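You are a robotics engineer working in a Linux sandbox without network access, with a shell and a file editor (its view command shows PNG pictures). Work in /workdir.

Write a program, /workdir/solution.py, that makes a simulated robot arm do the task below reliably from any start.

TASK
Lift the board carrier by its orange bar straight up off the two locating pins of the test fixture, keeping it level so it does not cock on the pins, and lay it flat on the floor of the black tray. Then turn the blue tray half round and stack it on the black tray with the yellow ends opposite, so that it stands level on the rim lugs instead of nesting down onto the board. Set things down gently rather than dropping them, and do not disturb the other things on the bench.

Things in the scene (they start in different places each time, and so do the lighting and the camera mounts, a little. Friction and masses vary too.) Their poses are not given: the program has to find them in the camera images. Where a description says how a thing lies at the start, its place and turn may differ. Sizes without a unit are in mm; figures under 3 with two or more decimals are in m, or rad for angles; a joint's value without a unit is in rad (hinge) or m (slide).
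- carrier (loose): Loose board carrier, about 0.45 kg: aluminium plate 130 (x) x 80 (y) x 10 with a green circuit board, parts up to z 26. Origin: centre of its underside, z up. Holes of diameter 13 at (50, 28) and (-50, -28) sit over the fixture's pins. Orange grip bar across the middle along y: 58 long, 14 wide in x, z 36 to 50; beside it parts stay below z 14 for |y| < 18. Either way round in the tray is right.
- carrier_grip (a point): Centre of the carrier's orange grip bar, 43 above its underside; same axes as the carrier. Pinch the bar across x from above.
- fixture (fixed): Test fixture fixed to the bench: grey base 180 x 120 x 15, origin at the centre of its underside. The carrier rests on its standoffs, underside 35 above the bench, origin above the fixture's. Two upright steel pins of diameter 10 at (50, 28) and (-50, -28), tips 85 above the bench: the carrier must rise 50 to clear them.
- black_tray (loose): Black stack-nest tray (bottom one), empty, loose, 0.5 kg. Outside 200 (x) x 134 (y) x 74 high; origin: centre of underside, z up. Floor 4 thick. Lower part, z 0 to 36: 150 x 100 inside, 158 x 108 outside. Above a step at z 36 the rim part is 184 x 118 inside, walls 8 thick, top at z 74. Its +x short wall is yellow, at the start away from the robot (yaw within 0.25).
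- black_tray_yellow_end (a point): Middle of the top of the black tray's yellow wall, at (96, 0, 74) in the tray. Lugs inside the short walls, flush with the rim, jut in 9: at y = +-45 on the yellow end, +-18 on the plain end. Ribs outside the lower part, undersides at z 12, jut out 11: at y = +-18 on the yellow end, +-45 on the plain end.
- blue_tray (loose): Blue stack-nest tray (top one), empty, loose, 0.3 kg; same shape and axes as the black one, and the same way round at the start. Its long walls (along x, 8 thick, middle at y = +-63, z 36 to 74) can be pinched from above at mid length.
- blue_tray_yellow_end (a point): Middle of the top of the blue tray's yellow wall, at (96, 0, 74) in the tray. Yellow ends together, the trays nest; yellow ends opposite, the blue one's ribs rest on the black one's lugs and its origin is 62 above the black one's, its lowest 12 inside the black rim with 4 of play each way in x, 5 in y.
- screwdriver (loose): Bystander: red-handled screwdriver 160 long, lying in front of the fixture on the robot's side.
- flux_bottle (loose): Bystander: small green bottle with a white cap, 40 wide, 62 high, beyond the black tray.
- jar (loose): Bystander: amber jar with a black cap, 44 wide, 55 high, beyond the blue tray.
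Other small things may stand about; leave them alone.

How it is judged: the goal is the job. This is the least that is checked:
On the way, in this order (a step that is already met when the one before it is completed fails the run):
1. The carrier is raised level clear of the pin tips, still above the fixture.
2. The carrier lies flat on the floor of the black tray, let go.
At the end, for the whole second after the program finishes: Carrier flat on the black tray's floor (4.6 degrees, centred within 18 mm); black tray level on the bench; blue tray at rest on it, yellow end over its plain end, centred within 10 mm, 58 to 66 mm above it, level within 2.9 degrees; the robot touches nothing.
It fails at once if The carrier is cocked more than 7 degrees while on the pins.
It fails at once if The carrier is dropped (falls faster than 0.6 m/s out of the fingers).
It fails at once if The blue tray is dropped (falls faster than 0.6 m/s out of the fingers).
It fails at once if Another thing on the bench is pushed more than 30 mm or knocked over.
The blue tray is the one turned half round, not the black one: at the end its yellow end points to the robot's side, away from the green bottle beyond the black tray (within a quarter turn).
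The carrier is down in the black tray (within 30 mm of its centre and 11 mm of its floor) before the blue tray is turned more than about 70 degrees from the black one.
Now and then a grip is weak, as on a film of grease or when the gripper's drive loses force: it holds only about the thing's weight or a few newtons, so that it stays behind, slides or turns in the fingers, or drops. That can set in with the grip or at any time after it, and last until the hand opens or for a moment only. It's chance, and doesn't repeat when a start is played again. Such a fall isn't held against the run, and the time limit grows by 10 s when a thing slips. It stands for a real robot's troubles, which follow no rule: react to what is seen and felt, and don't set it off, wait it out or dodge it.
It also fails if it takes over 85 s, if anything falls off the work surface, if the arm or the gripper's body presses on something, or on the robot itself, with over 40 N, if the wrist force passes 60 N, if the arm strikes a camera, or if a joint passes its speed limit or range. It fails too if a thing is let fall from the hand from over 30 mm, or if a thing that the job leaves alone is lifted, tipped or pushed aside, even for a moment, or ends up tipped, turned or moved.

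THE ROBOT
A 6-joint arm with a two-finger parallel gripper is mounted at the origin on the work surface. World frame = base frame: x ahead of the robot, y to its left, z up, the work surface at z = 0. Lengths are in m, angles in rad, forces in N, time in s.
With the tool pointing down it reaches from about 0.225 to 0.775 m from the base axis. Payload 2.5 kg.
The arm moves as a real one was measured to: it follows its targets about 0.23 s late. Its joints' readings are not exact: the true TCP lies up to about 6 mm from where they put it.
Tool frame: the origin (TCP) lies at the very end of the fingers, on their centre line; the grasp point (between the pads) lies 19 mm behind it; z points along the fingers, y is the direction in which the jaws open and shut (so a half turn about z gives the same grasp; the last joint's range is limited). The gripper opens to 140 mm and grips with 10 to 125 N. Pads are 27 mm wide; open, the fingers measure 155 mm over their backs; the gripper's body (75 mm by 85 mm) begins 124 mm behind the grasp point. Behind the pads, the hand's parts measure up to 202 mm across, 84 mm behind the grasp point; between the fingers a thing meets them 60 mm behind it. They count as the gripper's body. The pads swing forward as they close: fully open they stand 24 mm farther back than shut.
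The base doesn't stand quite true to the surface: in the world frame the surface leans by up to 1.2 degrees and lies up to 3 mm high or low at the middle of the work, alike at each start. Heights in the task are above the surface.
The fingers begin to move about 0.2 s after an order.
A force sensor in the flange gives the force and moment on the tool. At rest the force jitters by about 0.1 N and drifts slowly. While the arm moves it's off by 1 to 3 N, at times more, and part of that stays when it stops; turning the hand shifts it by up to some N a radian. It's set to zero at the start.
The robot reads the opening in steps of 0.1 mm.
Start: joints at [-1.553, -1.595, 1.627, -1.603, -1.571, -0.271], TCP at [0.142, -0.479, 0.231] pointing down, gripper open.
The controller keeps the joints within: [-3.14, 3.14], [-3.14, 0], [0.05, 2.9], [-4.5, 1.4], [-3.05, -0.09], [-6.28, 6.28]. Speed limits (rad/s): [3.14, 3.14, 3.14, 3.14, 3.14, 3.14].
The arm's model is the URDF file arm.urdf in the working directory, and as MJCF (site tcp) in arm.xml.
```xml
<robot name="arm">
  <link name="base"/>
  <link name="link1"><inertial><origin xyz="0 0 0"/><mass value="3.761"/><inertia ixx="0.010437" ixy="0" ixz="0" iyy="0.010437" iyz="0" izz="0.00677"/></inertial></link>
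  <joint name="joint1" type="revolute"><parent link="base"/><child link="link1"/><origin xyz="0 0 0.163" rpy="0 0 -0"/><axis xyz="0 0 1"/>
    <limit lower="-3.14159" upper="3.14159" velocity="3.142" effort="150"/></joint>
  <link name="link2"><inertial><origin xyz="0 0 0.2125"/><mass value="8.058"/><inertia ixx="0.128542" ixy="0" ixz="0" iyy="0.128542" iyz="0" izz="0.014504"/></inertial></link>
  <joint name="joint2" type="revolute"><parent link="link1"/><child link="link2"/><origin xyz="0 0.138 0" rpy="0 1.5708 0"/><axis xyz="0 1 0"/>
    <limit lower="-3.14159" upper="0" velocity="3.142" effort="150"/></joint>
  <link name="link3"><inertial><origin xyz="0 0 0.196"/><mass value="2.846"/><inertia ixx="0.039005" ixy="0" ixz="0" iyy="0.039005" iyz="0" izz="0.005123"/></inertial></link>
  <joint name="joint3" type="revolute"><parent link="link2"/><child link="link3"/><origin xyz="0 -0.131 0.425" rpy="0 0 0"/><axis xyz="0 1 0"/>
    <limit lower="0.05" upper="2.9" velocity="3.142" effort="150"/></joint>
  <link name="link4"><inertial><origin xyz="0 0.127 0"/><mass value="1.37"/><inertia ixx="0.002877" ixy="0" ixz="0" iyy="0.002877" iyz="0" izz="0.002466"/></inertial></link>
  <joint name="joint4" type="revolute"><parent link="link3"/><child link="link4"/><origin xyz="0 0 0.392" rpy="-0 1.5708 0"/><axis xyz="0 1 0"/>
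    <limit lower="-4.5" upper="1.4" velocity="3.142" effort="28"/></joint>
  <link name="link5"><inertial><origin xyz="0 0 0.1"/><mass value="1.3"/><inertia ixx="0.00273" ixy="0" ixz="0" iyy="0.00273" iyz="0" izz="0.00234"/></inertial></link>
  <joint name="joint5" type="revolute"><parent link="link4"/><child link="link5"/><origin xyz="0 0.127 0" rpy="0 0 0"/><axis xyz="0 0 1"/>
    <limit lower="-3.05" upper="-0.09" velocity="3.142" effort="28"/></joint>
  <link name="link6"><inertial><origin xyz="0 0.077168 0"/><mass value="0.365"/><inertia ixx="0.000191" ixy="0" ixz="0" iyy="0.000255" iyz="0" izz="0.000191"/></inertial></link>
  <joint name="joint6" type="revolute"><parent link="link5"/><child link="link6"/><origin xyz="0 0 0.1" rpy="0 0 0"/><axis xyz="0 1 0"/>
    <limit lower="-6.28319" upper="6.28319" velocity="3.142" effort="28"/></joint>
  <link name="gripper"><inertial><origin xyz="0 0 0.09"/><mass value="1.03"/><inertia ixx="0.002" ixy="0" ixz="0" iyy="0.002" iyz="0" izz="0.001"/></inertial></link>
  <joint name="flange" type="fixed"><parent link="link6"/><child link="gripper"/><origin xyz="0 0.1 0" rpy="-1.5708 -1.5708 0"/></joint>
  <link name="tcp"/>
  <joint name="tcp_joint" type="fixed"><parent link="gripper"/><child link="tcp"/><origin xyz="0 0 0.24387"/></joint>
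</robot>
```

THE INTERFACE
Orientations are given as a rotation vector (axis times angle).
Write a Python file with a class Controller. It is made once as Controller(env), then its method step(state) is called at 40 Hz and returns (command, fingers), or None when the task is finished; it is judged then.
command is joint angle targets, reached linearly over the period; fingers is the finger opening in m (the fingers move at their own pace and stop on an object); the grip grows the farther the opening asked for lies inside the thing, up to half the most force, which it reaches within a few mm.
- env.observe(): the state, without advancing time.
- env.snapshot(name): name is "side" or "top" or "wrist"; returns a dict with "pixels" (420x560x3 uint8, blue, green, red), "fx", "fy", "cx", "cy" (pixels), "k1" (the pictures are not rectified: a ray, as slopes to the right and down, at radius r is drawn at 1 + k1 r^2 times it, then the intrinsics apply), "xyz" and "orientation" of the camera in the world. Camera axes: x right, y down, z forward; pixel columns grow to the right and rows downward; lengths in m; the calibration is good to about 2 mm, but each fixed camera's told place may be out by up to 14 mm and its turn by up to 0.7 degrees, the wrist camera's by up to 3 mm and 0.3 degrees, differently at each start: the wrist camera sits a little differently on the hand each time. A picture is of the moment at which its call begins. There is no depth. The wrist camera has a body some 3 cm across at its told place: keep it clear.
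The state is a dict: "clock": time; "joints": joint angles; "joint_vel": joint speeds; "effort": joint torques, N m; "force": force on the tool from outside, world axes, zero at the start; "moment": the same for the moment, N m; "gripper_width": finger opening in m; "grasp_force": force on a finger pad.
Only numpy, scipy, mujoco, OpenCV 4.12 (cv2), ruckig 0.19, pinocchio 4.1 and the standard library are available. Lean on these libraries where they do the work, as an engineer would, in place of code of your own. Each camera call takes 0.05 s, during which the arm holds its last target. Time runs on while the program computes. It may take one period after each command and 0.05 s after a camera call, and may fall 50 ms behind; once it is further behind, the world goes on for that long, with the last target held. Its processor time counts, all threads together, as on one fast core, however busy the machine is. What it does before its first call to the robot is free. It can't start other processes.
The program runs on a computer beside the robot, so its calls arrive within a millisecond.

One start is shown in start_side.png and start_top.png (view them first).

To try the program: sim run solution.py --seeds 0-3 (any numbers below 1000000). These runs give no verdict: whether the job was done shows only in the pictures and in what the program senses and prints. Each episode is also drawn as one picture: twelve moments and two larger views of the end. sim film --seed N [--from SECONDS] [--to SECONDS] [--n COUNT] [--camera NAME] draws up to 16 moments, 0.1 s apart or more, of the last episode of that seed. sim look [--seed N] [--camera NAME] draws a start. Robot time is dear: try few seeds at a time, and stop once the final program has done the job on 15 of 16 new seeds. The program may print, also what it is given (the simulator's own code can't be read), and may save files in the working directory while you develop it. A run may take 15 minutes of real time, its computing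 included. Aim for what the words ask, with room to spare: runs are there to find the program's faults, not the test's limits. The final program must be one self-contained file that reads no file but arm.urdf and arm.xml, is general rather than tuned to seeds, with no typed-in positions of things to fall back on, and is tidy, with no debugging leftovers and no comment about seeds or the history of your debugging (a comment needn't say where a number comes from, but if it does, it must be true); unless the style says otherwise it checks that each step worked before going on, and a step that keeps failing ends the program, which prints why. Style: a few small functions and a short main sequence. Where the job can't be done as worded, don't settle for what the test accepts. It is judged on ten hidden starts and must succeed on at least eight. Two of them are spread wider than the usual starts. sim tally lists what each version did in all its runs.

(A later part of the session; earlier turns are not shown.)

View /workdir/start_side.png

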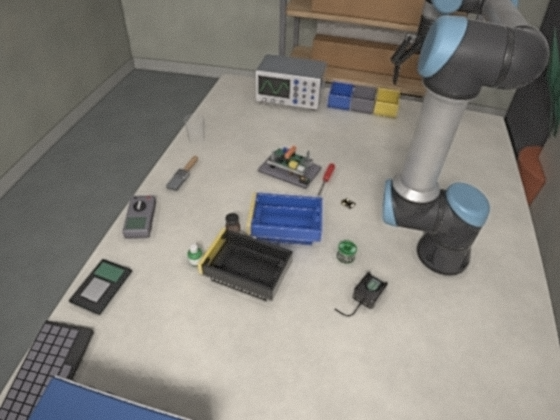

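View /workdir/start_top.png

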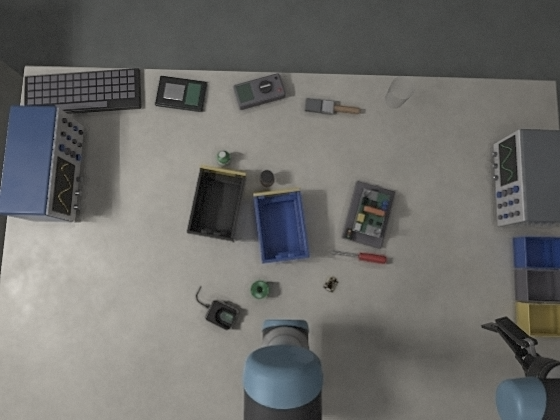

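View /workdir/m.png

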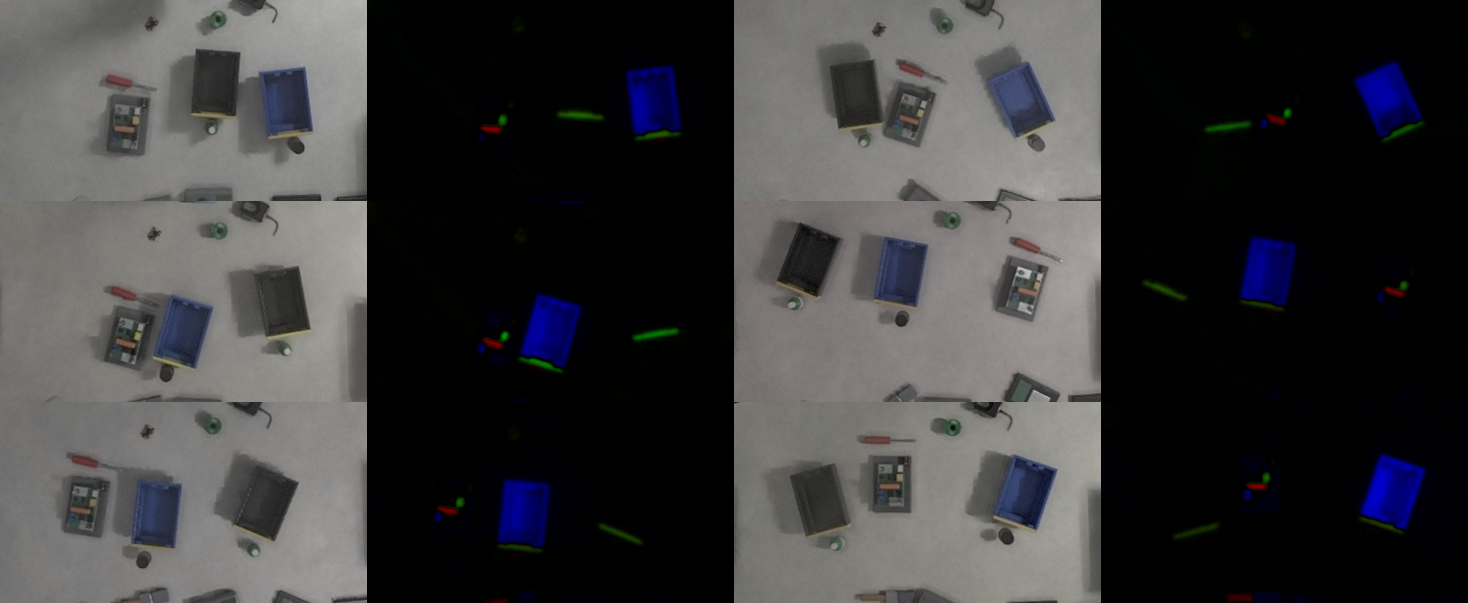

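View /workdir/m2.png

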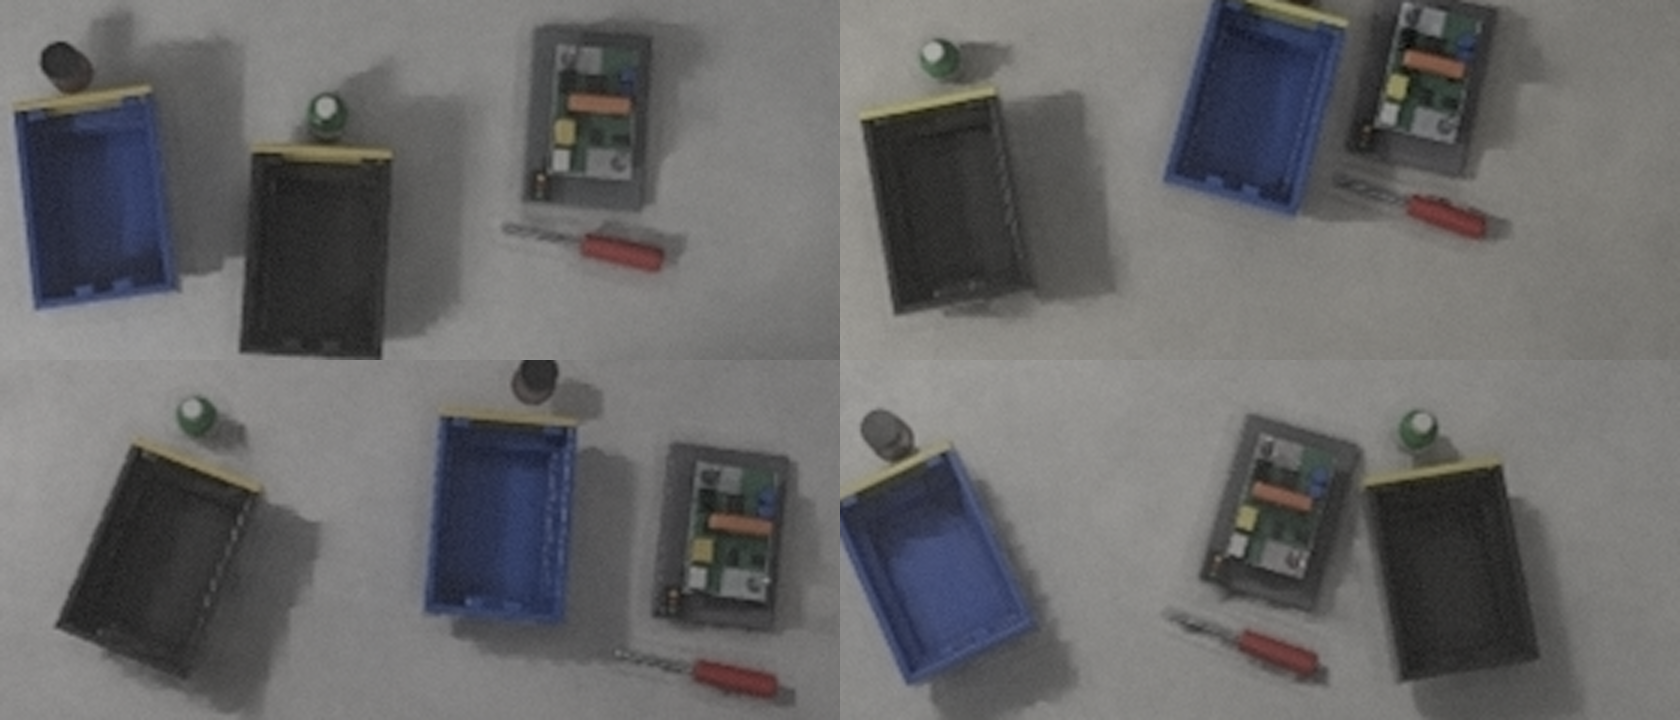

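```bash
cd /workdir; cat > probe1.py <<'E'
import numpy as np, pickle, mujoco, time, cv2
from scipy.spatial.transform import Rotation as R
np.set_printoptions(precision=4,suppress=True)
m=mujoco.MjModel.from_xml_path('arm.xml');d=mujoco.MjData(m)
def fk(q):
    d.qpos[:]=q;mujoco.mj_kinematics(m,d);return d.site_xpos[0].copy(),d.site_xmat[0].reshape(3,3).copy()
def ik(p,M,q):
    q=q.copy();J=np.zeros((6,6))
    for _ in range(30):
        a,A=fk(q);e=np.r_[p-a,R.from_matrix(M@A.T).as_rotvec()]
        if abs(e).max()<1e-6:break
        mujoco.mj_comPos(m,d);mujoco.mj_jacSite(m,d,J[:3],J[3:],0);q+=np.linalg.solve(J,e)
    return q
def down(a): return R.from_euler('xz',[np.pi,a]).as_matrix()
def project(cam,P):
    Q=(P-cam['xyz'])@R.from_rotvec(cam['orientation']).as_matrix()
    s=Q[...,:2]/Q[...,2:]
    s=s*(1+cam['k1']*(s**2).sum(-1,keepdims=True))
    return s*[cam['fx'],cam['fy']]+[cam['cx'],cam['cy']]
def coarse(cam):
    X,Y=np.meshgrid(np.arange(.25,.75,.003),np.arange(-.55,.55,.003),indexing='ij')
    uv=project(cam,np.dstack([X,Y,0*X+.074])).astype(np.float32)
    im=cv2.remap(cam['pixels'],uv,None,cv2.INTER_LINEAR).astype(np.float32)
    b,g,r=cv2.split(im/np.median(im.reshape(-1,3),0))
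    def blobs(f,t):
        n,l,s,c=cv2.connectedComponentsWithStats((f>t).astype(np.uint8));o=[]
        for i in 1+np.argsort(-s[1:,4]):
            P=np.c_[X[l==i],Y[l==i]]
            if len(P)>10:
                w,v=np.linalg.eigh(np.cov(P.T));o.append((P.mean(0),np.arctan(v[1,0]/v[0,0]),w[1]**.5))
        return o
    bl=blobs(b-np.maximum(g,r),.12)[0][0]
    ys=[y for y in blobs(np.minimum(r,g)-b-abs(r-g)*.5,.08) if y[2]>.025]
    T=[np.r_[y[0]-.096*np.array([np.cos(y[1]),np.sin(y[1])]),y[1]] for y in ys]
    T.sort(key=lambda t:np.linalg.norm(t[:2]-bl))
    o=blobs(np.minimum(r-g,2*(g-b)),.12)[0]
    return dict(carrier=np.r_[o[0],o[1]],blue=T[0],black=T[1])
class Controller:
    def __init__(s,env):
        s.env=env;s.q=np.array(env.observe()['joints']);s.p,M=fk(s.q);s.a=np.arctan2(M[1,0],M[0,0]);s.g=s.main();s.log=[];s.w=.05
    def move(s,p,a):
        p=np.array(p);T=max(.6,np.linalg.norm(p-s.p)/.3,abs(a-s.a)/1.3);n=int(T*40);p0,a0=s.p,s.a
        for i in range(1,n+1):
            u=i/n;u=u**3*(10-15*u+6*u*u);s.q=ik(p0+(p-p0)*u,down(a0+(a-a0)*u),s.q);yield s.q,s.w
        s.p,s.a=p,a
        for i in range(24): yield s.q,s.w
    def main(s):
        top=s.env.snapshot('top');side=s.env.snapshot('side');C=coarse(top);print(C);out=[]
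        for n in sorted(C,key=lambda n:C[n][1]):
            x,y,a=C[n]
            if n=='carrier': V=[(0,0,.17,-np.pi/2),(0,0,.11,-np.pi/2),(0,0,.11,np.pi/2)]
            else: V=[(0,0,.2,0),(0,-.063,.14,0),(-.04,0,.14,0),(0,.063,.14,-np.pi)]
            for dx,dy,z,da in V:
                yield from s.move([x+dx*np.cos(a)-dy*np.sin(a),y+dx*np.sin(a)+dy*np.cos(a),z],a+da)
                out.append((n,s.env.snapshot('wrist'),s.env.observe()))
        pickle.dump(dict(top=top,side=side,C=C,views=out,log=s.log),open(f'data/p1_{time.time():.2f}.pkl','wb'))
    def step(s,st):
        s.log.append((st,s.q.copy()));return next(s.g,None)
E
sim run probe1.py --seeds 6-7; sim run probe1.py --seeds 15; cat > t1.py <<'E'
import cv2,numpy as np,pickle,glob
for k,f in enumerate(sorted(glob.glob('data/p1*'))):
    D=pickle.load(open(f,'rb'));a=[v[1]['pixels'] for v in D['views']]+[D['top']['pixels']]
    cv2.imwrite(f'm{k}.png',np.vstack([np.hstack(a[i:i+3]) for i in range(0,12,3)]))
E
python3 t1.py
```

```text
seed 6: ran (24.27 s)
  peaks (forces smoothed over 0.04 s; joint_speed as a share of its limit): {'wrist_N': 1.58, 'joint_speed': 0.89}
  printed:
    {'carrier': array([ 0.6061, -0.1978, -0.0897]), 'blue': array([0.5109, 0.2813, 0.1634]), 'black': array([ 0.4596,  0.0687, -0.0448])}
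seed 7: ran (24.2 s)
  peaks (forces smoothed over 0.04 s; joint_speed as a share of its limit): {'wrist_N': 1.44, 'joint_speed': 0.79}
  printed:
    {'carrier': array([ 0.5756, -0.3958, -0.2268]), 'blue': array([0.5595, 0.0467, 0.0595]), 'black': array([0.4501, 0.222 , 0.1621])}
seed 6 drawn, picture: /workdir/pics/film_4_6.png
seed 7 drawn, picture: /workdir/pics/film_4_7.png
2 run
seed 15: ran (22.27 s)
  peaks (forces smoothed over 0.04 s; joint_speed as a share of its limit): {'wrist_N': 1.7, 'joint_speed': 0.79}
  printed:
    {'carrier': array([ 0.5589, -0.0155, -0.3192]), 'blue': array([0.4917, 0.3251, 0.4595]), 'black': array([ 0.4913, -0.1773,  0.1749])}
seed 15 drawn, picture: /workdir/pics/film_5_15.png
1 run
```

View /workdir/m0.png

View /workdir/m1.png

View /workdir/m2.png

View /workdir/pics/film_5_15.png

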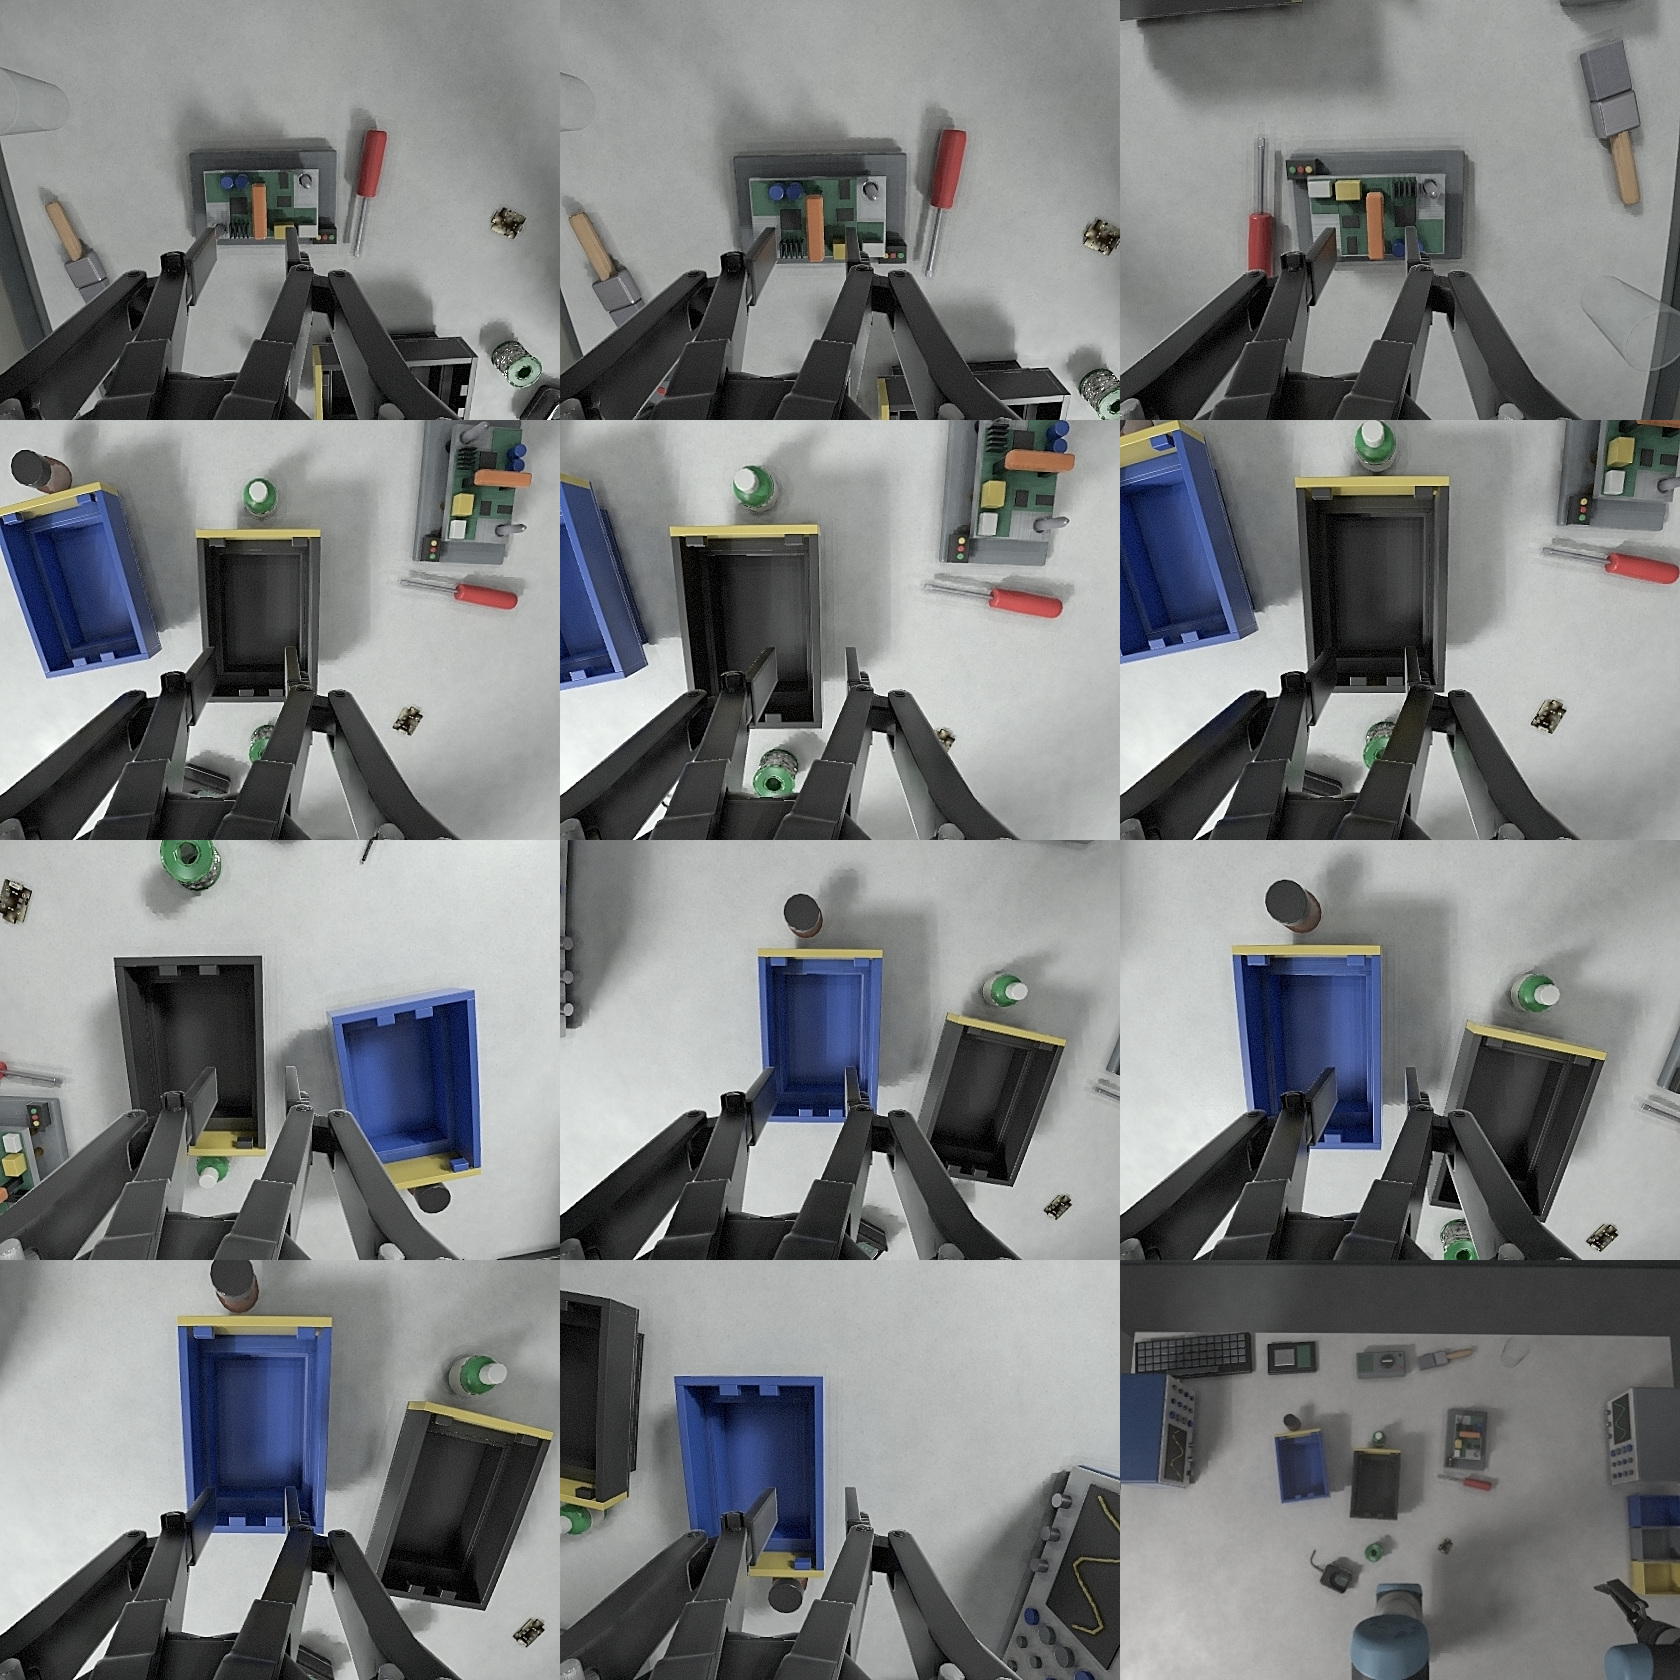

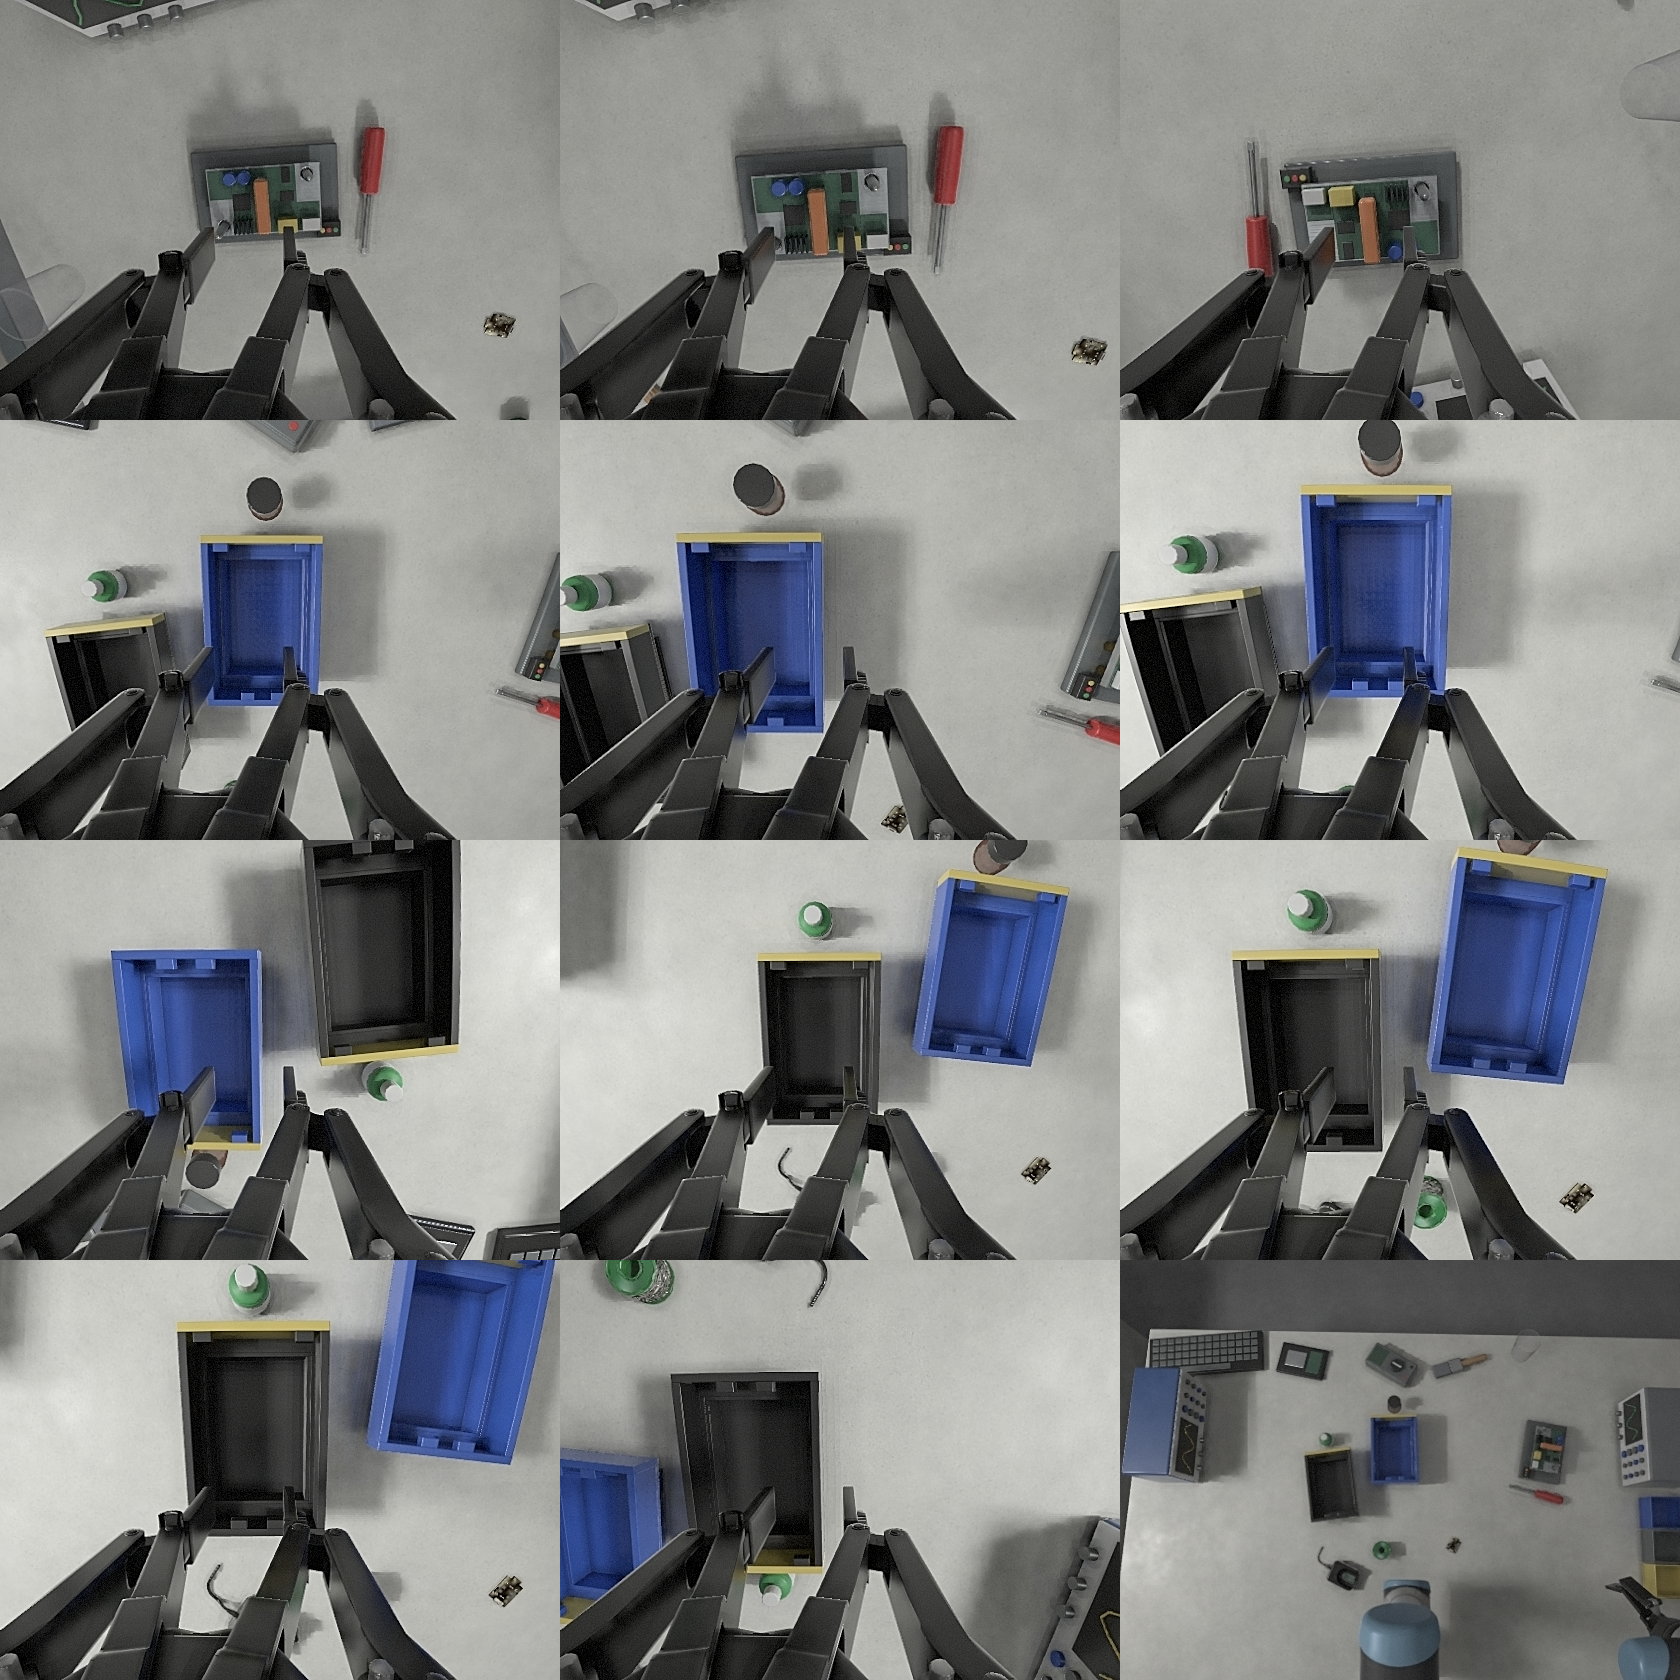

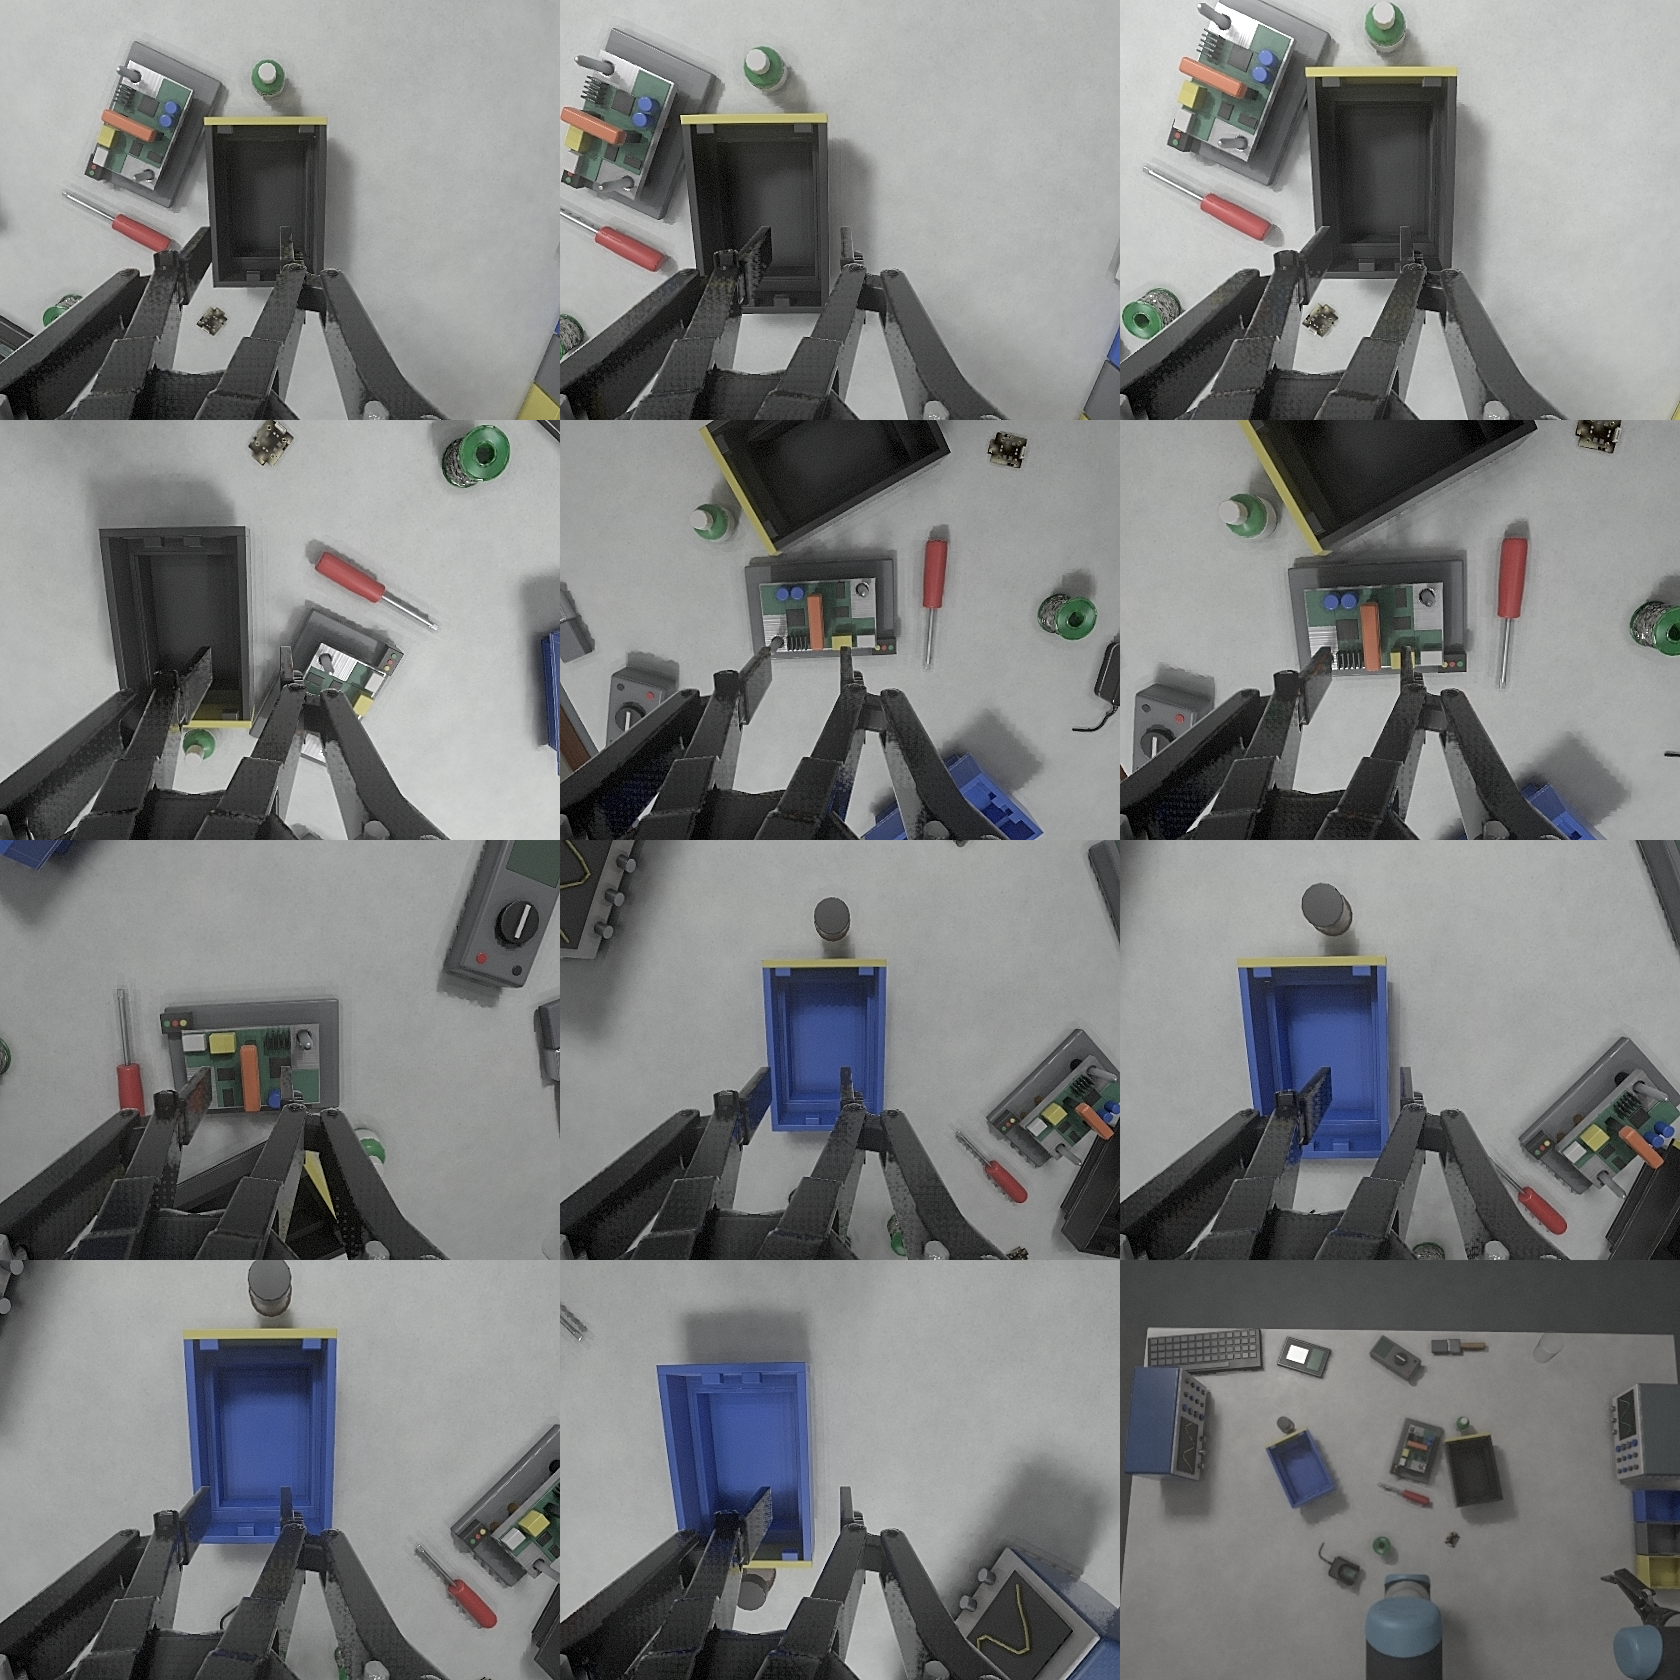

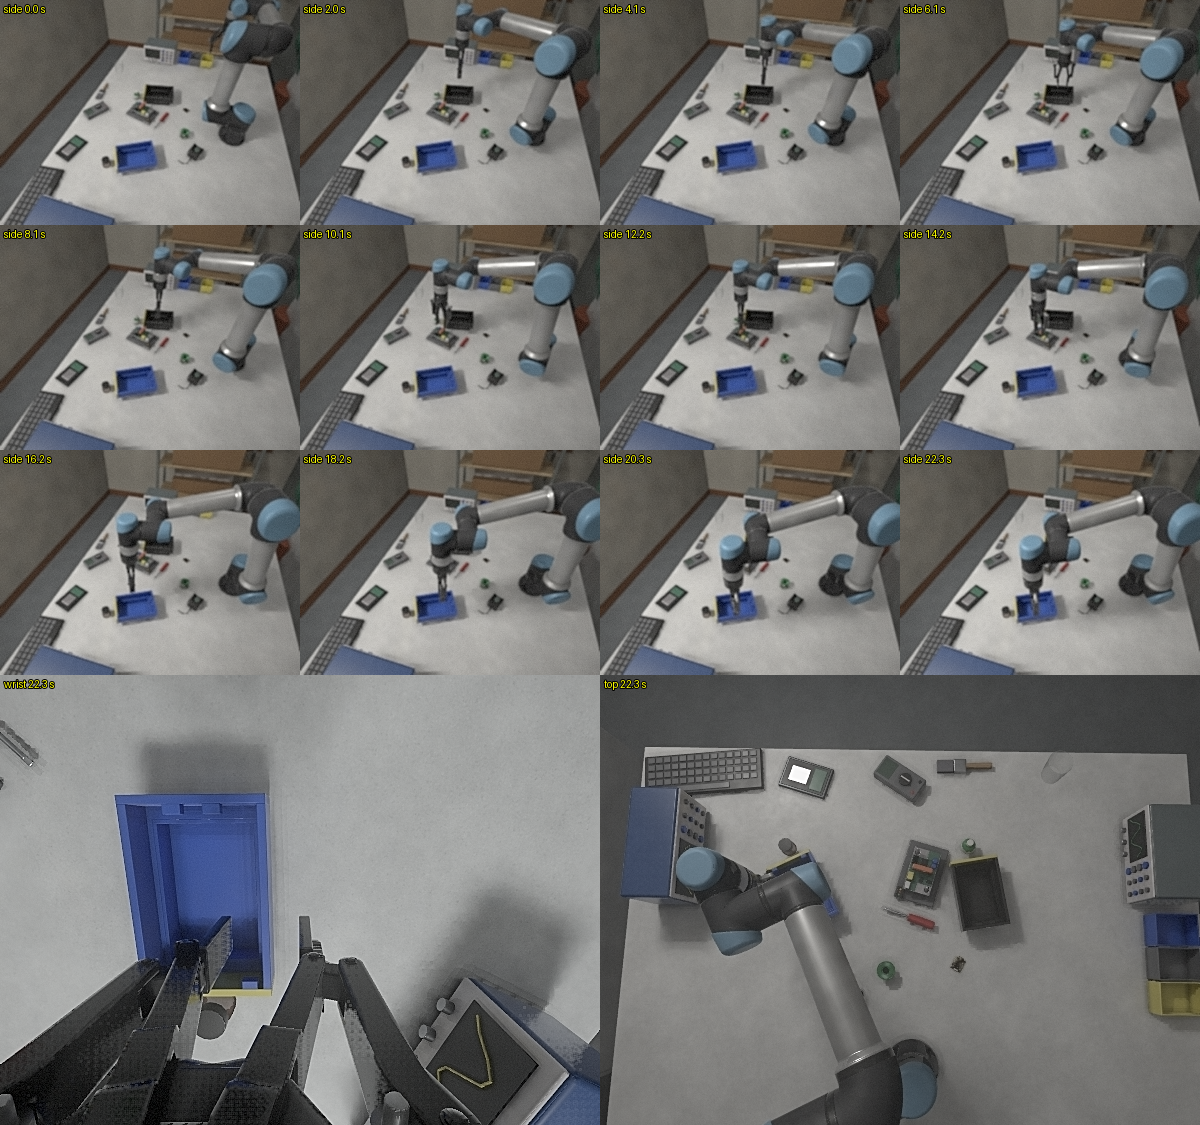

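```bash
cd /workdir; cat > plot.py <<'E'
import cv2,numpy as np
COL=[(0,0,220),(0,150,0),(220,0,0),(0,0,0),(200,0,200),(0,160,200)]
def plot(t,panels,fn,W=1600,H=220):
    ims=[];t=np.asarray(t)
    for name,Y in panels:
        Y=np.asarray(Y,float).reshape(len(t),-1);im=np.full((H,W,3),255,np.uint8)
        lo,hi=np.nanmin(Y),np.nanmax(Y);hi+=1e-9
        X=60+(t-t[0])/(t[-1]-t[0])*(W-70)
        f=lambda y:H-15-(y-lo)/(hi-lo)*(H-30)
        for v in np.linspace(lo,hi,5):
            cv2.line(im,(60,int(f(v))),(W,int(f(v))),(225,)*3);cv2.putText(im,f'{v:.3g}',(2,int(f(v))+4),0,.4,(0,0,0))
        st=1 if t[-1]-t[0]<30 else 2
        for s in np.arange(np.ceil(t[0]),t[-1],st):
            x=int(np.interp(s,t,X));cv2.line(im,(x,0),(x,H),(225,)*3);cv2.putText(im,f'{s:.0f}',(x,H-2),0,.35,(0,0,0))
        for k in range(Y.shape[1]): cv2.polylines(im,[np.c_[X,f(Y[:,k])].astype(np.int32)],False,COL[k%6],1,cv2.LINE_AA)
        cv2.putText(im,name,(70,14),0,.5,(0,0,0));ims.append(im)
    cv2.imwrite(fn,np.vstack(ims))
E
cat > t2.py <<'E'
import cv2,numpy as np,pickle,glob
from plot import plot
from probe1 import fk
fs=sorted(glob.glob('data/p1*'))
D=pickle.load(open(fs[0],'rb'));L=D['log']
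t=np.array([s['clock'] for s,q in L]);P=np.array([fk(s['joints'])[0] for s,q in L]);C=np.array([fk(q)[0] for s,q in L])
plot(t,[('z',np.c_[P[:,2],C[:,2]]),('err mm',np.clip(1e3*(P-C),-2,2)),('F',[s['force'] for s,q in L]),('M',[s['moment'] for s,q in L]),('w',[s['gripper_width'] for s,q in L])],'m.png')
Q=np.array([s['joints'] for s,q in L]);U=np.array([q for s,q in L])
from scipy.optimize import least_squares
tt=np.arange(0,t[-1],.002)
from scipy.signal import lfilter
for j in range(6):
    def r(p):
        u=np.interp(tt-p[0],t,U[:,j])-U[0,j];a=np.exp(-.002/p[1]);y=lfilter([1-a],[1,-a],u)
        return np.interp(t,tt,y)+U[0,j]-Q[:,j]
    o=least_squares(r,[.1,.1],bounds=(1e-3,1));print(j,o.x,o.fun.std())
ims=[]
for f in fs:
    D=pickle.load(open(f,'rb'));V=[v for v in D['views'] if v[0]=='carrier']
    ims.append(np.hstack([cv2.resize(v[1]['pixels'][150:275,160:360],None,fx=4,fy=4,interpolation=cv2.INTER_CUBIC) for v in V[1:]]))
cv2.imwrite('m2.png',np.vstack(ims))
E
python3 t2.py
```

View /workdir/m.png

View /workdir/m2.png

```text
0 [0.0912 0.1339] 0.0002872274606405783
1 [0.0918 0.1336] 0.0002193839431254997
2 [0.0891 0.1366] 0.00028485566534507204
3 [0.0863 0.1399] 0.00026218317241959226
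4 [0.3657 0.4095] 4.1758027557019135e-05
5 [0.0882 0.1366] 0.0008808858724378943
```

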